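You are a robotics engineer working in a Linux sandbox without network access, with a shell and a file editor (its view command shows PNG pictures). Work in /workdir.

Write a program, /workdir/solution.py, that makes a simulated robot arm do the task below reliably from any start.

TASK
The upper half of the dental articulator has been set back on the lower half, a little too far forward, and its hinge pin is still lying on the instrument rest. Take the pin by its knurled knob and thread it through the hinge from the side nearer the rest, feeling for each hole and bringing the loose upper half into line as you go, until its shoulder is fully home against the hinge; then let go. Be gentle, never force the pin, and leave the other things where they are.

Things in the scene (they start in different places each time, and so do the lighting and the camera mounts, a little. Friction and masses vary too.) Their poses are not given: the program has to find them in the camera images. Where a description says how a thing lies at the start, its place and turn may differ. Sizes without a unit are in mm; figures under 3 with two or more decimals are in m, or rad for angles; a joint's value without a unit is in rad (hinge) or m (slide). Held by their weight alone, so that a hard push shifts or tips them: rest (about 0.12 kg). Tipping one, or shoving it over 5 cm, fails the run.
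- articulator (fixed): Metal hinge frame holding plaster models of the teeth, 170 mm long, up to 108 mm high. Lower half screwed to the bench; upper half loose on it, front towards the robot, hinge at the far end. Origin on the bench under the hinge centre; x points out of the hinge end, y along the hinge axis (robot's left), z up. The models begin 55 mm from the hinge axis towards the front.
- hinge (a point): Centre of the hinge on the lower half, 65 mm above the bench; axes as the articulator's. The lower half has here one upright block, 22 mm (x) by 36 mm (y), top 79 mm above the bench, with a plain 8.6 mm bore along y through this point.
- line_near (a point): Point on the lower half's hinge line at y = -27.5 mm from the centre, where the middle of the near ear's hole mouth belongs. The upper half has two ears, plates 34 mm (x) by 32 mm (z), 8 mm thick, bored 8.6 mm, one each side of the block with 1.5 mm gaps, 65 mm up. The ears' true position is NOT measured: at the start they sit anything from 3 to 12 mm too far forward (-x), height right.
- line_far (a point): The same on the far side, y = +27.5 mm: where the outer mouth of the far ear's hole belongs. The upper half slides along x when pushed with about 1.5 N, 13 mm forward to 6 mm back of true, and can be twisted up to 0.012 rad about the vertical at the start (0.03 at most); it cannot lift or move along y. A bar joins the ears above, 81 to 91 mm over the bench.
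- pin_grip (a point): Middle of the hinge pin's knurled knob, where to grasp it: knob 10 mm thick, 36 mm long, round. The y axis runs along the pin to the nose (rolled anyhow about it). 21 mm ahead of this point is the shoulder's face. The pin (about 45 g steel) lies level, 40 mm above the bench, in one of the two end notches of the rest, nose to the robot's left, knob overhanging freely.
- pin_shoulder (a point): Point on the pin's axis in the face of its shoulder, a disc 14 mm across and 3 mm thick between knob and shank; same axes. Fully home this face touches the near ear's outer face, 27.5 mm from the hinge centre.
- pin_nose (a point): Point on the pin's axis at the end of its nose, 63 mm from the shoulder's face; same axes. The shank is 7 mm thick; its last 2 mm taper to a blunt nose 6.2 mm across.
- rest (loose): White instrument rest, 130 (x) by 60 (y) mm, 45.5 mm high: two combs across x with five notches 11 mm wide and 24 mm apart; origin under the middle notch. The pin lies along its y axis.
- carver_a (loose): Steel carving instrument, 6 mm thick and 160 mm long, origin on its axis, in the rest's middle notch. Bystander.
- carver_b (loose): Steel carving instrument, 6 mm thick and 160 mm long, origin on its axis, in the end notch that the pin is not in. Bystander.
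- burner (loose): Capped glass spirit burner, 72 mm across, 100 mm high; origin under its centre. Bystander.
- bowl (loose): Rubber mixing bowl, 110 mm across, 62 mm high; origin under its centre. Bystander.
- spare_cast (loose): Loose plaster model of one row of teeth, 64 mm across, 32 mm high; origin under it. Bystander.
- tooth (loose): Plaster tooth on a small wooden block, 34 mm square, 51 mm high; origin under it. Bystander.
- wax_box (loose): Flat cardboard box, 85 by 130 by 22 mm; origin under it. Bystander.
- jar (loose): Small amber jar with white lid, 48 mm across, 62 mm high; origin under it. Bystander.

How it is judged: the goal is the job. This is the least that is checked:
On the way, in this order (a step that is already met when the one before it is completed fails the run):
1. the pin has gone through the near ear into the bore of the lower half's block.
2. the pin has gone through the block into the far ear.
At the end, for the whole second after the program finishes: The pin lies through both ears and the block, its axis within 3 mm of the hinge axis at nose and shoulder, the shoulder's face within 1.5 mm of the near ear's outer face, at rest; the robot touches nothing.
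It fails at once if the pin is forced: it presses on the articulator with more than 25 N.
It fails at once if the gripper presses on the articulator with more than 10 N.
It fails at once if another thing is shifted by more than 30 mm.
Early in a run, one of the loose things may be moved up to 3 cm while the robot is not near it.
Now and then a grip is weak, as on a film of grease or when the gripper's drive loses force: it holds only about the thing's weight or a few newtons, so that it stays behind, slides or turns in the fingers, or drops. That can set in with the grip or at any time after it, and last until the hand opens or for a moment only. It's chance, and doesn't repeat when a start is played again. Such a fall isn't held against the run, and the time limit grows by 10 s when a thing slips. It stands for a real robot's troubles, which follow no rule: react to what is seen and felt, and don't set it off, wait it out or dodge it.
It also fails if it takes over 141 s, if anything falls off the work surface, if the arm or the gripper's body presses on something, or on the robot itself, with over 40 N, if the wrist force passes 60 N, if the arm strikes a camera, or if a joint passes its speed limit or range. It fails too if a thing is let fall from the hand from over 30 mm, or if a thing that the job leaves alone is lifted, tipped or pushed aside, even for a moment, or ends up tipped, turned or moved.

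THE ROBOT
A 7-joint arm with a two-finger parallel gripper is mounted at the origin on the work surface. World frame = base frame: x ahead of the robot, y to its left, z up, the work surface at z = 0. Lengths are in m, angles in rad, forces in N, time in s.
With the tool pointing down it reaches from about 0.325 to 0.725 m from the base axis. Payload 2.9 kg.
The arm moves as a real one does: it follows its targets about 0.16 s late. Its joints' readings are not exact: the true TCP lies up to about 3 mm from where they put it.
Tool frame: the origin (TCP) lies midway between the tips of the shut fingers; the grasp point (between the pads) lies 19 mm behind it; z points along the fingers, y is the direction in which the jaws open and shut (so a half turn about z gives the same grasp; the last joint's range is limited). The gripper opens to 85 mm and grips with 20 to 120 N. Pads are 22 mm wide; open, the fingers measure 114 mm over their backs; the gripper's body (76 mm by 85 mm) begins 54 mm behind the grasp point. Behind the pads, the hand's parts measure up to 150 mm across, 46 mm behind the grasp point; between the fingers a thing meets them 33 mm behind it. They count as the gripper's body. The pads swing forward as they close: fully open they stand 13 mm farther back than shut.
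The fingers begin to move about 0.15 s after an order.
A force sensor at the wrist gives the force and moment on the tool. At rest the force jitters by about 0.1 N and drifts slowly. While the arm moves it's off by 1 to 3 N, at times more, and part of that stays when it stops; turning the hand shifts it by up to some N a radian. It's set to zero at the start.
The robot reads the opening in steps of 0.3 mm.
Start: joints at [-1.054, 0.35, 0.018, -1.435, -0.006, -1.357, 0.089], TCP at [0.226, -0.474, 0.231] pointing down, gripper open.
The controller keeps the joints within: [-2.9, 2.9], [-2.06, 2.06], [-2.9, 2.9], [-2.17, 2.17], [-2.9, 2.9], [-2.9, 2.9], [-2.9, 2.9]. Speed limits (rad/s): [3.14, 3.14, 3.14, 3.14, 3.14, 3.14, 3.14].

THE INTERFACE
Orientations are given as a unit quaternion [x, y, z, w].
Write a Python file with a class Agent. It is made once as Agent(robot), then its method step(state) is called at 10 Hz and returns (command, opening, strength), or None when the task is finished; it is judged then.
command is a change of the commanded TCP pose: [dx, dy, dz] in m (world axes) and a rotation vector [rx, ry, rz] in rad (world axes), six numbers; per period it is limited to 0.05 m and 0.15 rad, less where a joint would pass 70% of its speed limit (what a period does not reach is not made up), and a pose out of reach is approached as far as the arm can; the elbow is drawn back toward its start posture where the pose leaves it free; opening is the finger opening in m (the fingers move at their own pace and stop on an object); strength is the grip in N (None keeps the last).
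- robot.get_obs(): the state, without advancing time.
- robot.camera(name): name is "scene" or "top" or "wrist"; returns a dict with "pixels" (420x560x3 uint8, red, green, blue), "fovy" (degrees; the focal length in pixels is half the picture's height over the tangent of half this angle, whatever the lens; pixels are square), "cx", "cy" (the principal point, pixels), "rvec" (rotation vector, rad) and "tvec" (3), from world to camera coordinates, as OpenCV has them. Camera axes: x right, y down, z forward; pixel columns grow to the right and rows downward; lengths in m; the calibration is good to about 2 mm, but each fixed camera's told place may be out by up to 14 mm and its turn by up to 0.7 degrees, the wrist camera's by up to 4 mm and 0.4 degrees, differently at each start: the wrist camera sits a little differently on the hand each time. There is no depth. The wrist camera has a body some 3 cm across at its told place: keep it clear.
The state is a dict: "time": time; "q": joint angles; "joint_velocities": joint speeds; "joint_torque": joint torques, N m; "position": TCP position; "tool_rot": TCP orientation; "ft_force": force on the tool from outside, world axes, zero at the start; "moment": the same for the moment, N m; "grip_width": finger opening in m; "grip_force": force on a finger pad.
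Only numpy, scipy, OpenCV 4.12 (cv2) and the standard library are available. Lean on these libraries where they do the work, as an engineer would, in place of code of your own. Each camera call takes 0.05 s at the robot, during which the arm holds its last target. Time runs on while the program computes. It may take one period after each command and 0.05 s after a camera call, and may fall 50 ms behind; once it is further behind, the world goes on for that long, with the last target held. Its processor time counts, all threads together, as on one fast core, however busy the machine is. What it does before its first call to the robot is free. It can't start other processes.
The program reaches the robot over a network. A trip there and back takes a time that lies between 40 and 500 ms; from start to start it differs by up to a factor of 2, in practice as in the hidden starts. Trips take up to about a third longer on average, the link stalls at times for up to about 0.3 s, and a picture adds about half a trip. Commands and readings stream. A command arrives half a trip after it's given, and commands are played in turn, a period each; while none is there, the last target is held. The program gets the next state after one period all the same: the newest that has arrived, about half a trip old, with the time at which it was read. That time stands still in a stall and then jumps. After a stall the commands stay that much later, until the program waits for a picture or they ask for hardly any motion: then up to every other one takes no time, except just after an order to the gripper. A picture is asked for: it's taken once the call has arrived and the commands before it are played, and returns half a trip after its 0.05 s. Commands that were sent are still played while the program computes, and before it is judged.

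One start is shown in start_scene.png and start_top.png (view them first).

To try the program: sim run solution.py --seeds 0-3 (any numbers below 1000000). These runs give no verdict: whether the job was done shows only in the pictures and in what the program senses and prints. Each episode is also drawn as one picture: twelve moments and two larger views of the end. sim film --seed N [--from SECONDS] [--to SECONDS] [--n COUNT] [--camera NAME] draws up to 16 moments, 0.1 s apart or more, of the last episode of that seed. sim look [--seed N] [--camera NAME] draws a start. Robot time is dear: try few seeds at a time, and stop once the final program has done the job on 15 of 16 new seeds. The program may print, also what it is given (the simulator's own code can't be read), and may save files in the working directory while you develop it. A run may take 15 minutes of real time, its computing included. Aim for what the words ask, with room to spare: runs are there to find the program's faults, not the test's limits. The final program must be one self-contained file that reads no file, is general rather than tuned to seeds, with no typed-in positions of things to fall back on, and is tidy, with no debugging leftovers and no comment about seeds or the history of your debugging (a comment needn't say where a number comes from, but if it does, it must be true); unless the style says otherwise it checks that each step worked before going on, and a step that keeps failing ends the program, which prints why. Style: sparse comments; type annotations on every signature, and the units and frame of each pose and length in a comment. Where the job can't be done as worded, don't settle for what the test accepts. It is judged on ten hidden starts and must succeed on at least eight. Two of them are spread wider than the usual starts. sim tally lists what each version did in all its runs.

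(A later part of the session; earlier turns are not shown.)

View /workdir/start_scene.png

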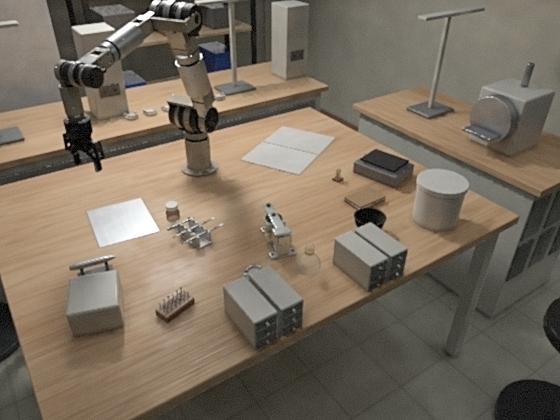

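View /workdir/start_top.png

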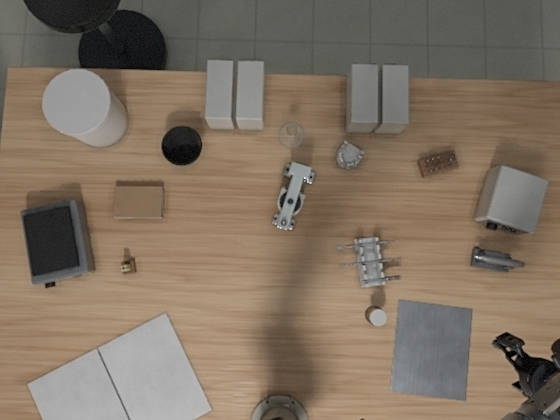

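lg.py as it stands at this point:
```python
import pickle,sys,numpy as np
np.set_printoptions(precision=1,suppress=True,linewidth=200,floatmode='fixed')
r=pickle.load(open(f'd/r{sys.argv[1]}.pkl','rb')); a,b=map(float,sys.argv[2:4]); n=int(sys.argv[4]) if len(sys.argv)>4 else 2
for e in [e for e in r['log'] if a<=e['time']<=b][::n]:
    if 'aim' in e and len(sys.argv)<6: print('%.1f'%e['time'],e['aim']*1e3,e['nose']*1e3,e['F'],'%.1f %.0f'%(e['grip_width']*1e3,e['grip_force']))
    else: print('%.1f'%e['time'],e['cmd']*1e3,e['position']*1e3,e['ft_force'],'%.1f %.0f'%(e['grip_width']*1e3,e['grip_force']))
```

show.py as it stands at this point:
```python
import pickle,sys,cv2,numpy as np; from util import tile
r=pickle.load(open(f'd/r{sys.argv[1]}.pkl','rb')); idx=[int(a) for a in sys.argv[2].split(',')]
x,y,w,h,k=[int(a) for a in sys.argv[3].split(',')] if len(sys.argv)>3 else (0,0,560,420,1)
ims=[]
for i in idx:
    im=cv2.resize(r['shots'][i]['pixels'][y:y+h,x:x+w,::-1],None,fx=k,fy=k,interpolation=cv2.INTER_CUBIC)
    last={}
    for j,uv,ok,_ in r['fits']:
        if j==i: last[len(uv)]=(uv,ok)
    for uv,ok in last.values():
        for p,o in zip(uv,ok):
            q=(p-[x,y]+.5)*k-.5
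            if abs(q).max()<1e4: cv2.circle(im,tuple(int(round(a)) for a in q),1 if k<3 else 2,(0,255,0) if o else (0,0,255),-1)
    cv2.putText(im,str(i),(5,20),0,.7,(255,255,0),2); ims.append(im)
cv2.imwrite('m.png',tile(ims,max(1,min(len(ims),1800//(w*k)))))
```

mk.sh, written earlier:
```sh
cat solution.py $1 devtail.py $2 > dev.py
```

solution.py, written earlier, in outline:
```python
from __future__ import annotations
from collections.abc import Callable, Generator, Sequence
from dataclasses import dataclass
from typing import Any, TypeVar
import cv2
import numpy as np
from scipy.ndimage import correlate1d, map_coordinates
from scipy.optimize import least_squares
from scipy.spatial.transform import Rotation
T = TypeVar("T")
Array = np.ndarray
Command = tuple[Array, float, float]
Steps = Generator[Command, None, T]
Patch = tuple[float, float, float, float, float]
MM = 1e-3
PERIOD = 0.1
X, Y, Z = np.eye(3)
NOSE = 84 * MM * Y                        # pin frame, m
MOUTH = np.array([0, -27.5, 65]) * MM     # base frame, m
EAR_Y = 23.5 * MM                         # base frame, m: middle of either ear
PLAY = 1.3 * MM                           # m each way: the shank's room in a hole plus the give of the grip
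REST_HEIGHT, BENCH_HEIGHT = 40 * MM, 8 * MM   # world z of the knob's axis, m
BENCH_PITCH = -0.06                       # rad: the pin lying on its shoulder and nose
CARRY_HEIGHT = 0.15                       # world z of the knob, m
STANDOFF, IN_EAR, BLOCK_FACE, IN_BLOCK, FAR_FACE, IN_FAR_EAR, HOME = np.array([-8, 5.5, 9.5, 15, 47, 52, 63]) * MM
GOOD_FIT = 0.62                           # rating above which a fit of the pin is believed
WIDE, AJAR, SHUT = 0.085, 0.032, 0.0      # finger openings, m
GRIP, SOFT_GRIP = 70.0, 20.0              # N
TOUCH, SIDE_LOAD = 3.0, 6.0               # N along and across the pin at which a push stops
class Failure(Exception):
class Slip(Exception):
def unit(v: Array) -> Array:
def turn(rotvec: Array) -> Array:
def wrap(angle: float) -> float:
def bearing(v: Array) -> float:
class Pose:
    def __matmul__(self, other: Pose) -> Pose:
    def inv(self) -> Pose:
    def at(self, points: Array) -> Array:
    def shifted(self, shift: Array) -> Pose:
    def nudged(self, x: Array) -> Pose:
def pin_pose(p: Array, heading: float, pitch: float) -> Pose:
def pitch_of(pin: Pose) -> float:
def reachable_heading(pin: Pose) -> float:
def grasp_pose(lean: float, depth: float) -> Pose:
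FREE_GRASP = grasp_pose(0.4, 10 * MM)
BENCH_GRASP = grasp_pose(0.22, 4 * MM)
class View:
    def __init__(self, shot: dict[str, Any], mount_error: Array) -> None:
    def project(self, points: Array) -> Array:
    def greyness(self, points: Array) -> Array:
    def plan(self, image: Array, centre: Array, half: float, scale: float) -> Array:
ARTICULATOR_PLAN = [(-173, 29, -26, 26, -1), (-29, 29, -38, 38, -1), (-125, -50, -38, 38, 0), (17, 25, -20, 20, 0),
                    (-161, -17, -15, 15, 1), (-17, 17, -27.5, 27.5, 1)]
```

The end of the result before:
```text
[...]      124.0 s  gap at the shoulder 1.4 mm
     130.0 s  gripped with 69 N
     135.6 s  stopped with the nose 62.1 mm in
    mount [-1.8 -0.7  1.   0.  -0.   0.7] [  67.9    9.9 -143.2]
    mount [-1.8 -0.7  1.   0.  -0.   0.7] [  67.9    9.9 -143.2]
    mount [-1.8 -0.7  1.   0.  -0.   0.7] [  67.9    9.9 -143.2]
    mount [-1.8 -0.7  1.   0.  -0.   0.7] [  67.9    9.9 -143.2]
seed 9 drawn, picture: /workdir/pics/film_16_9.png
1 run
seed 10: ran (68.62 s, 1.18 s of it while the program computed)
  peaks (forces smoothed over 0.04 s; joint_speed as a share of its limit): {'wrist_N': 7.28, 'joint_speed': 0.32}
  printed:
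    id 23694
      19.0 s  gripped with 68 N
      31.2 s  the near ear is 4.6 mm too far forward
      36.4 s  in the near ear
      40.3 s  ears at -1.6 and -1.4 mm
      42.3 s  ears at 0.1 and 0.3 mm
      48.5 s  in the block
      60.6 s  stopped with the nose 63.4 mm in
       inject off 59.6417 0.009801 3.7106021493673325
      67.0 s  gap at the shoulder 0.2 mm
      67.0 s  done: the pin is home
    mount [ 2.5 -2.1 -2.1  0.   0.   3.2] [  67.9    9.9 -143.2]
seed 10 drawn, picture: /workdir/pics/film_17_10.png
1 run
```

```bash
cd /workdir; python3 -c "
import pickle,numpy as np
np.set_printoptions(precision=1,suppress=True,linewidth=250)
for k in ('23644','23694'):
 r=pickle.load(open(f'd/r{k}.pkl','rb'))
 print([(i,round(c['st']['time']),round(c['st']['grip_width']*1e3)) for i,c in enumerate(r['shots'])])
 for j,uv,ok,x in r['fits'][-9:]: print(j,len(ok),ok.sum(),x*1e3)
"; python3 lg.py 23644 96 102 2;python3 lg.py 23644 114 121 2;  python3 show.py 23644 19,20,21,22,23,24,25 215,70,64,230,4
```

View /workdir/m.png

```text
[(0, 1, 86), (1, 2, 85), (2, 9, 85), (3, 14, 32), (4, 20, 7), (5, 22, 7), (6, 31, 85), (7, 35, 85), (8, 38, 85), (9, 42, 32), (10, 47, 7), (11, 50, 7), (12, 54, 7), (13, 58, 7), (14, 66, 7), (15, 69, 7), (16, 77, 7), (17, 80, 7), (18, 86, 7), (19, 99, 7), (20, 101, 32), (21, 105, 32), (22, 111, 7), (23, 117, 7), (24, 119, 32), (25, 124, 32), (26, 130, 7), (27, 136, 7), (28, 138, 32)]
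19 78 6 [ 0.  -0.3  0.  -0.   0.   0. ]
21 152 68 [-0.4  0.3  0.  -0.1  0.3  1.5  0.8 -3. ]
21 78 19 [-0.1 -0.6  0.   0.  -0.  -0.1]
22 78 14 [-0.  -0.2 -0.6  0.  -0.   0. ]
23 78 8 [ 0.  -0.2  0.  -0.   0.   0. ]
25 152 59 [-0.1  0.   0.   0.  -0.1  0.1  0.  -3.4]
25 78 20 [ 0.  -0.6  0.   0.  -0.1 -0.1]
26 78 13 [-0.  -0.3 -0.6  0.   0.   0. ]
27 78 8 [ 0.  -0.2  0.  -0.   0.   0. ]
[(0, 1, 86), (1, 2, 85), (2, 10, 85), (3, 14, 32), (4, 19, 7), (5, 21, 7), (6, 27, 10), (7, 31, 10), (8, 36, 10), (9, 40, 10), (10, 42, 10), (11, 48, 10), (12, 61, 10), (13, 63, 32), (14, 67, 32)]
9 78 5 [-0. -0. -0. -0.  0.  0.]
9 152 86 [ 0.   0.   0.   0.   0.1  0.3 -1.3 -1.2]
10 78 5 [-0. -0. -0. -0.  0.  0.]
10 152 85 [ 0.   0.   0.   0.   0.1  0.1 -1.2 -0.3]
11 78 5 [-0. -0. -0. -0.  0.  0.]
11 152 90 [-0.2 -0.1  0.   0.   0.   0.2  0.  -0.5]
12 78 5 [-0.  -0.2 -0.   0.  -0.   0. ]
14 152 94 [ 0.3  0.2  0.   0.2  0.8  0.2 -0.2  1.9]
14 78 21 [-0.4 -0.4  0.   0.  -0.2 -0.2]
96.0 [-0.3 64.0 -0.3] [ 0.1 62.1  0.2] [-2.5 -0.8  0.2] 6.8 69
96.3 [-0.4 64.5 -0.3] [ 0.1 62.3 -0.1] [-2.6 -1.1  1.4] 6.8 69
96.5 [-0.5 65.0 -0.3] [ 0.2 62.4 -0.3] [-2.0 -1.9  1.6] 6.8 69
96.6 [-0.5 65.5 -0.3] [ 0.2 62.4 -0.3] [-1.7 -2.4  1.1] 6.8 69
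96.8 [-0.5 62.8 -0.3] [ 0.2 62.5 -0.3] [-1.1 -4.0  1.3] 6.8 69
97.1 [-0.5 62.9 -0.3] [ 0.2 62.6 -0.4] [-1.1 -5.3  1.6] 6.8 69
97.3 [-0.5 62.9 -0.3] [ 0.2 62.6 -0.4] [-1.2 -5.6  1.6] 6.8 69
97.5 [-0.5 62.9 -0.3] [ 0.3 62.6 -0.4] [-1.6 -6.2  1.8] 6.8 69
97.6 [-0.5 62.6 -0.2] [ 0.2 62.6 -0.4] [-1.4 -6.1  1.8] 6.8 69
98.7 [-0.9 58.3  1.1] [ 0.1 62.6 -0.5] [-1.3 -6.1  1.7] 6.8 69
99.0 [-0.9 58.3  1.1] [ 0.1 62.6 -0.4] [-1.2 -6.2  1.9] 6.8 69
99.1 [-0.9 58.3  1.1] [ 0.2 62.6 -0.4] [-1.3 -6.1  1.8] 6.8 69
99.3 [-0.9 58.3  1.1] [ 0.1 62.6 -0.4] [-1.1 -6.1  1.0] 7.4 54
99.5 [-0.9 58.3  1.1] [ 0.3 72.3  1.2] [-0.2  1.0 -0.1] 31.5 0
99.8 [-0.9 58.3  1.1] [ 0.2 65.1  2.4] [ 0.1 -0.1  0.3] 32.1 0
99.9 [-0.9 58.3  1.1] [-0.3 56.3  2.5] [-0.2  0.1  0.0] 32.1 0
100.2 [-0.9 58.3  1.1] [-1.1 51.4  2.1] [-0.4  0.2  0.3] 32.1 0
101.2 [-0.9 57.8  3.3] [-0.6 58.2  1.0] [-0.1  0.2  0.5] 32.1 0
101.4 [-0.9 56.5  9.1] [-0.6 58.3  1.0] [-0.1  0.3  0.5] 32.1 0
101.7 [-0.9 55.0 15.7] [-0.6 58.3  1.0] [-0.1  0.2  0.3] 32.1 0
101.9 [-0.9 54.1 20.0] [-1.0 58.4  1.0] [-0.1  0.2  0.2] 32.1 0
114.0 [ 0.2 63.9  0.0] [ 0.6 61.8 -0.1] [-0.8  0.1 -1.0] 7.1 69
114.2 [ 0.2 64.4  0.0] [ 0.6 61.8  0.1] [-0.9  0.5 -1.4] 7.1 69
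114.4 [ 0.2 64.9 -0.0] [ 0.4 61.9  0.4] [-1.0  0.1 -1.9] 7.1 69
114.6 [ 0.2 65.3 -0.0] [ 0.4 61.9  0.3] [-0.7  0.1 -1.3] 7.1 69
114.8 [ 0.2 65.6 -0.0] [ 0.5 62.0  0.1] [-0.7 -2.5 -0.5] 7.1 69
115.0 [ 0.2 62.4 -0.0] [ 0.6 62.1 -0.1] [-0.1 -4.4  0.1] 7.1 69
115.2 [ 0.2 62.4 -0.0] [ 0.6 62.1 -0.2] [-0.0 -5.5  0.4] 7.1 69
115.4 [ 0.2 62.5 -0.0] [ 0.6 62.2 -0.2] [-0.0 -6.0  0.4] 7.1 69
115.6 [ 0.2 62.5 -0.0] [ 0.6 62.2 -0.2] [ 0.1 -6.3  0.6] 7.1 69
115.8 [ 0.2 62.2 -0.0] [ 0.5 62.2 -0.2] [ 0.1 -6.3  0.5] 7.1 69
116.9 [ 0.7 57.7  0.4] [ 0.4 62.2 -0.3] [ 0.4 -6.3  0.3] 7.1 69
117.1 [ 0.7 57.7  0.4] [ 0.5 62.2 -0.2] [ 0.4 -6.2  0.4] 7.1 69
117.3 [ 0.7 57.7  0.4] [ 0.5 62.2 -0.2] [ 0.4 -6.3  0.4] 7.1 69
117.5 [ 0.7 57.7  0.4] [ 0.4 63.1 -0.0] [-0.3 -0.8  0.1] 11.9 0
117.7 [ 0.7 57.7  0.4] [ 0.4 68.1  2.0] [-0.0  0.3  0.1] 31.5 0
117.9 [ 0.7 57.7  0.4] [ 1.1 59.5  2.1] [0.5 0.9 0.2] 32.1 0
118.1 [ 0.7 57.7  0.4] [ 0.5 53.6  0.6] [-0.3  0.1  0.2] 32.1 0
118.3 [ 0.7 57.7  0.4] [ 0.8 58.5  0.4] [-0.4 -0.0 -0.0] 32.1 0
119.4 [ 0.7 56.8  2.5] [ 0.7 57.8  0.2] [ 0.1 -0.1  0.0] 32.1 0
119.6 [ 0.7 54.5  8.0] [ 0.7 57.6  0.2] [ 0.2 -0.2  0.1] 32.1 0
119.8 [ 0.7 51.9 14.2] [ 0.8 57.9  0.3] [ 0.1 -0.1 -0.0] 32.1 0
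120.0 [ 0.7 50.2 18.2] [ 1.0 57.7  0.7] [ 0.0 -0.2 -0.0] 32.1 0
120.2 [ 0.6 48.9 18.7] [ 0.6 57.0  1.9] [ 0.1 -0.4 -0.1] 32.1 0
120.4 [ 0.6 41.6 18.1] [ 0.1 55.3  4.4] [ 0.1  0.0 -0.0] 32.1 0
120.6 [ 0.5 29.3 17.2] [ 0.2 52.6 10.4] [-0.1  0.2 -0.1] 32.1 0
120.8 [ 0.4 15.9 16.1] [ 0.7 50.6 16.6] [-0.1  0.1 -0.4] 32.1 0
121.0 [ 0.3  5.6 15.3] [ 0.8 49.5 18.3] [ 0.1  0.2 -0.2] 32.1 0
```

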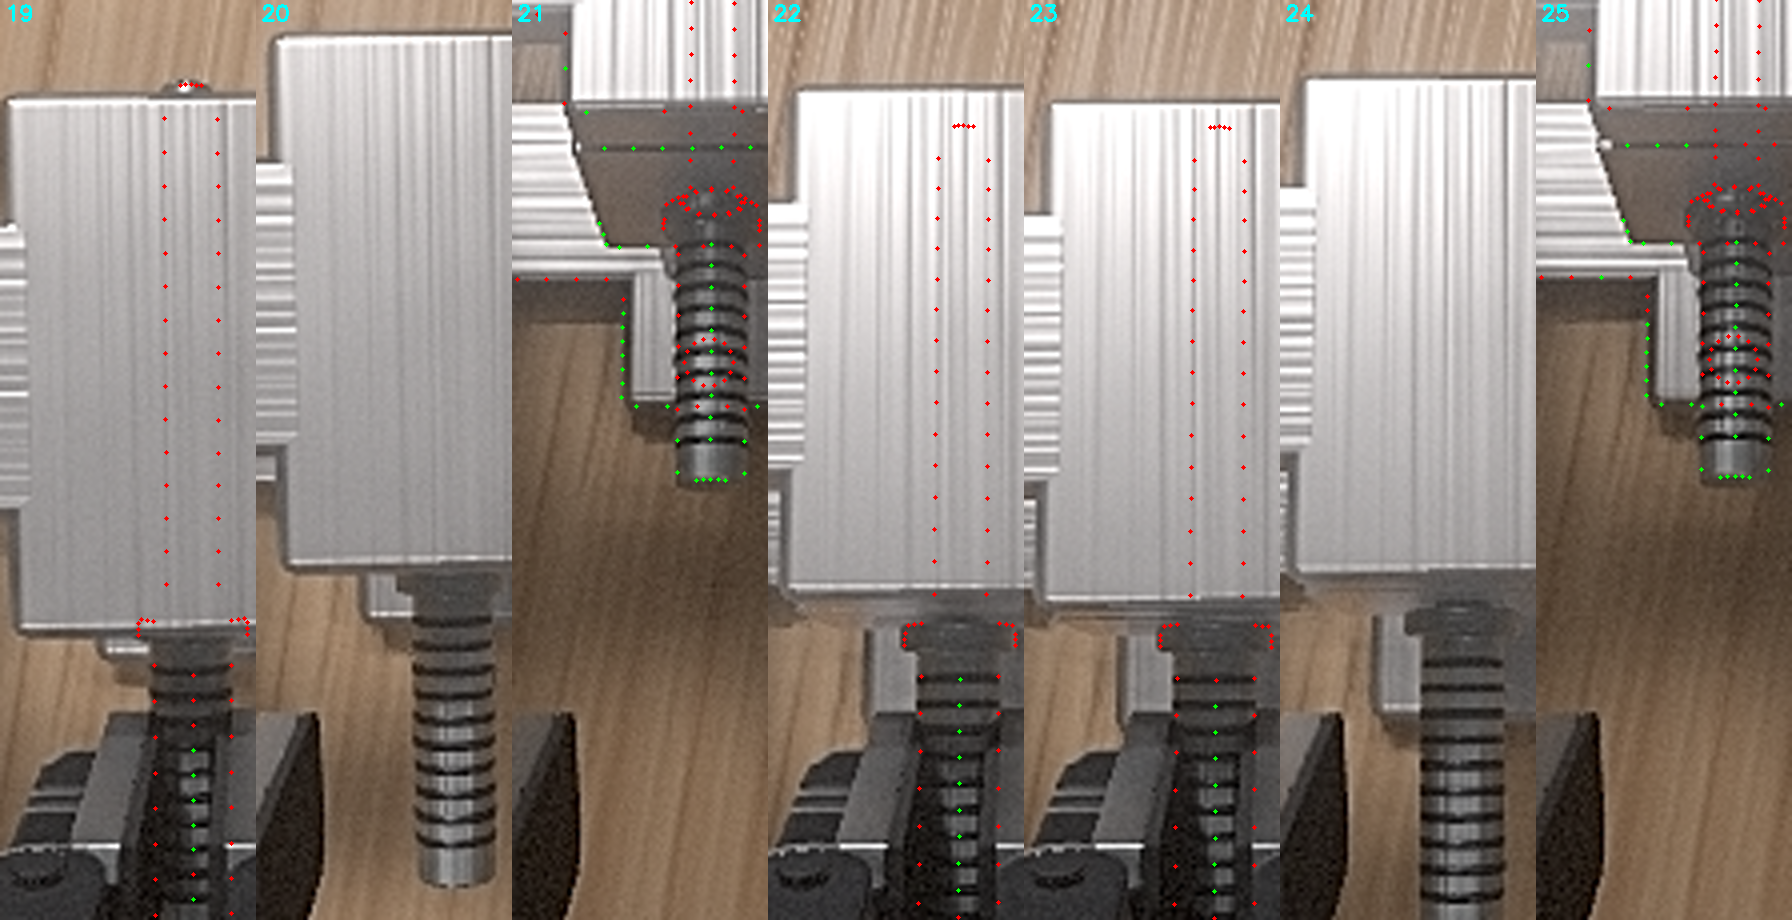

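```bash
cd /workdir; cat > t3.py <<'E'
import pickle,sys; from solution import *
np.set_printoptions(precision=2,suppress=True,linewidth=200)
def cmp(k,i,j):
    r=pickle.load(open(f'd/r{k}.pkl','rb')); c0=r['shots'][0]; mount=Pose(c0['st']['position'],Rotation.from_quat(c0['st']['tool_rot']).as_matrix()).inv()@View(c0,np.zeros(6)).told
    c=r['shots'][i]; v=View(c,c['me']); pin=track_pin(v,v.told@mount.inv()@Pose(*c['held']),False); w=View(r['shots'][j],c['me'])
    g=max((pin.shifted(pin.r[:,1]*s*MM) for s in np.arange(-5,5.1)),key=lambda p:knob_support(w,p)); p,ok=fit_pin(w,g,(1e-5,.002,1e-5,1e-4,1e-4),(2,2),only(RINGS))
    e=placed(line((-14,21+54.3,25.2),(14,21+54.3,25.2),Y,8),pin); d=[]
    for u in (v,w):
        x,ok=fit(u,lambda x:placed(e,Pose(pin.r[:,1]*x[0],np.eye(3))),np.array([.003]),(5,3)); d.append(x[0]*1e3)
    print(k,i,j,'pin moved %.2f bar moved %.2f'%(pin.inv().at(p.p)[1]*1e3,d[1]-d[0]))
if __name__=='__main__':
  for a in (('23644',19,20),('23644',23,24),('23644',27,28),('23694',12,13)): cmp(*a)
E
python3 t3.py
cat > rel.py <<'E'

class Agent(Agent):
    def drive_home(s):
        yield from super().drive_home(); arm=s.arm
        for back,n,sp in ((4,2,0),(4,4,1),(4,6,1),(3,4,1),(3,6,1),(6,3,1)):
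            home=s.nose(); F=s.load(); i0=len(_REC['shots'])-1
            yield from arm.send(s.tool_with_nose_at(home-Y*back*MM)); yield from arm.wait(n-1)
            arm.opening,arm.holding=AJAR,False; tr=[]
            for i in range(22):
                yield from arm.wait(1); tr.append('%.1f/%.1f/%.0f'%((s.nose()-home)[1]*1e3,s.load()[1],arm.state['grip_width']*1e3))
            arm.look(); print('REL',back,n,np.round(F,1),i0,' '.join(tr[:16]))
            yield from s.place_nose(home*[1,1,0]); yield from arm.tare(); yield from arm.set_fingers(SHUT); s.check_grip(*arm.look())
            yield from s.push(s.aim(),HOME+6*MM,.0012); s.check_grip(*arm.look())
E
sh mk.sh "" rel.py;  sim run dev.py --seeds 11 | grep -v obs#
```

```text
23644 19 20 pin moved -0.38 bar moved 0.06
23644 23 24 pin moved -0.76 bar moved 0.06
23644 27 28 pin moved -0.64 bar moved 0.02
23694 12 13 pin moved -0.29 bar moved 0.02
seed 11: ran (140.57 s, 1.14 s of it while the program computed)
  peaks (forces smoothed over 0.04 s; joint_speed as a share of its limit): {'wrist_N': 28.59, 'joint_speed': 0.41}
  printed:
    id 23635
      15.3 s  gripped with 69 N
      22.2 s  the nose has moved in the hand by [-0.3 -0.1  2.3] mm
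      26.7 s  the near ear is 10.2 mm too far forward
      32.7 s  the nose met the ear's face
      35.3 s  the nose has moved in the hand by [-0.1 -0.  -1.9] mm
      42.1 s  in the near ear
      47.4 s  ears at 0.3 and 0.2 mm
      53.3 s  in the block
      64.9 s  stopped with the nose 63.0 mm in
    REL 4 2 [-2.1 -4.8 -1.1] 13 -0.0/-4.8/7 0.0/-4.8/7 -0.1/-3.0/7 -0.2/-1.0/7 -0.2/-1.0/7 -0.2/-0.8/7 0.5/-0.3/22 0.5/-0.2/32 0.1/-0.2/32 -1.1/-0.2/32 -2.2/-0.1/32 -2.7/0.0/32 -3.2/-0.1/32 -3.6/0.1/32 -3.7/-0.0/32 -3.8/-0.1/32
      75.5 s  the nose has moved in the hand by [-0. -1. -0.] mm
    REL 4 4 [-1.4 -1.7  0.8] 16 -0.0/-0.7/7 -0.1/-0.4/7 -0.1/-0.8/7 -0.1/0.3/7 -1.7/0.0/7 -2.4/0.2/7 -2.9/0.0/18 -3.1/0.0/30 -3.2/0.1/32 -3.4/-0.0/32 -3.5/0.1/32 -3.5/0.1/32 -3.5/0.1/32 -3.6/-0.0/32 -3.6/0.1/32 -3.6/0.0/32
      83.0 s  the nose has moved in the hand by [-0.  -2.7 -0. ] mm
    REL 4 6 [-1.8 -5.9  2.1] 19 -0.3/-1.0/7 -0.3/-0.9/7 -0.2/-0.9/7 -0.3/-0.4/7 -1.0/-0.0/7 -2.2/0.0/9 -2.5/0.1/17 -3.0/-0.1/32 -3.1/-0.1/32 -3.5/-0.1/32 -3.5/-0.1/32 -3.6/-0.1/32 -3.7/-0.0/32 -3.7/-0.1/32 -3.7/-0.1/32 -3.7/-0.1/32
      96.5 s  the nose has moved in the hand by [ 0.  -2.2  0. ] mm
    REL 3 4 [-1.5 -6.5  2. ] 22 0.0/-6.2/7 -0.1/-1.8/7 -0.2/-1.1/7 -0.2/-1.1/7 -0.2/-1.1/7 -0.2/-1.1/7 0.5/0.0/22 0.5/-0.1/32 -0.1/-0.2/32 -0.8/-0.3/32 -1.7/-0.2/32 -2.4/-0.0/32 -2.7/-0.0/32 -2.8/-0.0/32 -2.9/0.0/32 -2.9/0.0/32
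    REL 3 6 [-2.1 -5.7  0.5] 25 -0.2/-1.0/7 -0.2/-0.9/7 -0.2/-0.8/7 -0.2/-0.8/7 -0.2/-1.0/7 -0.2/-0.7/7 -0.1/0.1/22 -0.8/0.1/32 -1.3/0.1/32 -2.0/-0.1/32 -2.4/0.1/32 -2.6/0.1/32 -2.8/0.0/32 -2.8/0.2/32 -2.8/0.1/32 -2.9/0.2/32
    REL 6 3 [-2.1 -6.3 -0.2] 28 -0.0/-6.3/7 -0.0/-5.2/7 -0.2/-0.9/7 -0.2/-0.9/7 -0.4/-0.0/7 -0.9/0.2/7 -3.1/0.0/20 -4.3/0.2/32 -4.9/0.2/32 -5.3/0.3/32 -5.4/-0.0/32 -5.5/0.2/32 -5.5/0.1/32 -5.6/0.3/32 -5.6/0.2/32 -5.6/0.1/32
     129.5 s  the nose has moved in the hand by [-0.  -2.2 -0. ] mm
    mount [-1.4 -3.2 -1.9  0.  -0.  -2.5] [  67.9    9.9 -143.2]
    mount [-1.4 -3.2 -1.9  0.  -0.  -2.5] [  67.9    9.9 -143.2]
     138.9 s  gap at the shoulder 0.7 mm
     138.9 s  done: the pin is home
    mount [-1.4 -3.2 -1.9  0.  -0.  -2.5] [  67.9    9.9 -143.2]
seed 11 drawn, picture: /workdir/pics/film_18_11.png
1 run
```

```bash
cd /workdir; python3 -c "
from t3 import *
for a in ((13,14),(22,23),(25,26)): cmp('23635',*a)
r=pickle.load(open('d/r23635.pkl','rb'))
print([(round(e['time'],1),e['ft_force'].round(0)) for e in r['log'] if np.linalg.norm(e['ft_force'])>11][::3])
"; python3 lg.py 23635 79 92 3; python3 show.py 23635 5,6,7,9 230,70,64,100,7
```

View /workdir/m.png

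```text
23635 13 14 pin moved -0.41 bar moved -0.04
23635 22 23 pin moved -0.10 bar moved -0.02
23635 25 26 pin moved -0.13 bar moved 0.01
[(24.7, array([-0., -2., 14.])), (25.0, array([ 1., -3., 22.])), (25.3, array([ 1., -4., 24.])), (25.6, array([ 1., -4., 25.])), (25.9, array([ 1., -4., 27.])), (27.0, array([ 1., -4., 28.])), (27.3, array([ 1., -4., 28.])), (27.6, array([ 2., -4., 28.])), (27.9, array([ 2., -4., 28.])), (28.2, array([ 2., -4., 28.])), (28.4, array([ 2., -4., 28.])), (28.8, array([ 2., -4., 28.])), (29.0, array([ 2., -4., 28.])), (29.4, array([ 2., -4., 28.])), (29.7, array([ 2., -4., 28.])), (30.0, array([ 2., -4., 28.])), (30.3, array([ 2., -4., 28.])), (30.6, array([ 2., -4., 28.])), (30.9, array([ 2., -4., 28.])), (31.2, array([ 2., -4., 28.])), (31.5, array([ 2., -4., 28.])), (31.8, array([ 2., -4., 28.]))]
79.0 [-0.2 60.6 -0.1] [-0.1 58.4 -0.3] [-0.2  0.1 -0.2] 32.1 0
79.3 [-0.2 62.6 -0.0] [-0.1 58.4 -0.3] [-0.1  0.1 -0.1] 32.1 0
79.7 [-0.2 62.6 -0.0] [ 0.1 58.6 -0.3] [-0.1 -0.1 -0.0] 32.1 0
80.0 [-0.2 62.6 -0.0] [ 0.1 61.8 -0.3] [-0.1  0.1  0.0] 32.1 0
80.2 [-0.2 62.6 -0.0] [ 0.2 62.7 -0.4] [-0.1  0.1  0.1] 32.1 0
80.5 [-0.2 62.6 -0.0] [ 0.2 62.7 -0.4] [-0.1  0.1  0.0] 32.1 0
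80.8 [-0.2 62.6 -0.0] [ 0.2 62.8 -0.4] [-0.2  0.1  0.0] 32.1 0
81.1 [-0.2 62.6 -0.0] [ 0.2 62.8 -0.4] [-0.1  0.0 -0.0] 32.1 0
81.4 [-0.2 62.6 -0.0] [-0.1 62.7 -0.1] [-0.1  0.1  0.0] 32.1 0
81.7 [-0.2 62.6 -0.0] [-0.2 62.8 -0.1] [-0.1 -0.0  0.1] 32.1 0
82.0 [-0.2 62.6 -0.0] [-0.2 62.8 -0.1] [-0.8 -0.4  0.4] 10.1 1
83.1 [-0.2 60.1 -0.0] [-0.5 60.3  0.0] [-0.9 -0.1  0.4] 7.1 69
83.4 [-0.2 60.5 -0.0] [-0.2 60.2 -0.0] [-0.5 -0.1 -0.3] 9.8 2
83.7 [-0.2 60.9 -0.0] [-0.2 60.2 -0.1] [-0.8 -0.0 -0.3] 9.8 2
84.0 [-0.2 61.2 -0.0] [-0.3 60.2 -0.0] [-0.8 -0.1  0.4] 7.1 70
84.3 [-0.2 61.6 -0.0] [-0.2 60.7 -0.0] [-1.5 -0.5  1.0] 7.1 70
84.6 [-0.2 61.9  0.0] [-0.3 61.1 -0.2] [-1.5 -0.5  1.7] 7.1 70
84.9 [-0.2 62.3  0.0] [-0.3 61.3 -0.3] [-1.7 -0.5  2.0] 7.1 70
85.2 [-0.2 62.7  0.1] [-0.2 61.6 -0.1] [-1.9 -0.5  1.2] 7.1 70
85.4 [-0.3 63.0  0.1] [-0.2 61.9 -0.1] [-2.1 -0.5  1.4] 7.1 70
85.7 [-0.4 63.4  0.1] [-0.2 62.2 -0.1] [-2.2 -0.6  1.4] 7.1 70
86.1 [-0.4 63.7  0.1] [-0.2 62.6 -0.0] [-2.4 -0.7  1.5] 7.1 70
86.4 [-0.5 64.1  0.1] [-0.1 62.7 -0.1] [-2.6 -1.4  1.4] 7.1 70
86.7 [-0.6 64.5  0.1] [-0.1 62.7 -0.1] [-2.5 -1.4  1.6] 7.1 70
87.0 [-0.7 64.8  0.1] [-0.0 62.7 -0.1] [-2.4 -1.6  2.0] 7.1 70
87.3 [-0.8 63.1  0.2] [-0.1 62.8 -0.2] [-2.1 -4.0  1.9] 7.1 70
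87.6 [-0.8 63.2  0.2] [-0.1 62.9 -0.2] [-2.1 -5.5  2.2] 7.1 70
87.8 [-0.9 63.2  0.3] [-0.1 62.9 -0.2] [-2.2 -5.9  2.2] 7.1 70
88.9 [-0.2 58.9 -0.2] [-0.2 62.9 -0.2] [-1.8 -5.9  2.1] 7.1 70
89.2 [-0.2 58.9 -0.2] [-0.2 62.9 -0.2] [-1.7 -5.9  2.1] 7.1 70
89.5 [-0.2 58.9 -0.2] [-0.3 62.7  0.2] [-0.7 -1.0 -0.2] 7.1 70
89.8 [-0.2 58.9 -0.2] [-0.9 62.7  0.6] [-0.1 -0.4 -0.5] 7.1 70
90.1 [-0.2 58.9 -0.2] [-0.1 60.4  0.7] [-0.2  0.1 -0.4] 16.6 0
90.4 [-0.2 58.9 -0.2] [-0.0 59.5 -0.0] [-0.3 -0.1 -0.2] 32.1 0
90.7 [-0.2 58.9 -0.2] [-0.1 59.3 -0.2] [-0.3 -0.0 -0.3] 32.1 0
91.0 [-0.2 58.9 -0.2] [-0.1 59.2 -0.3] [-0.2 -0.1 -0.3] 32.1 0
91.3 [-0.2 58.9 -0.2] [-0.1 58.9 -0.3] [-0.3 -0.0 -0.4] 32.1 0
91.6 [-0.2 59.2 -0.2] [-0.1 58.7 -0.4] [-0.3 -0.1 -0.2] 32.1 0
```

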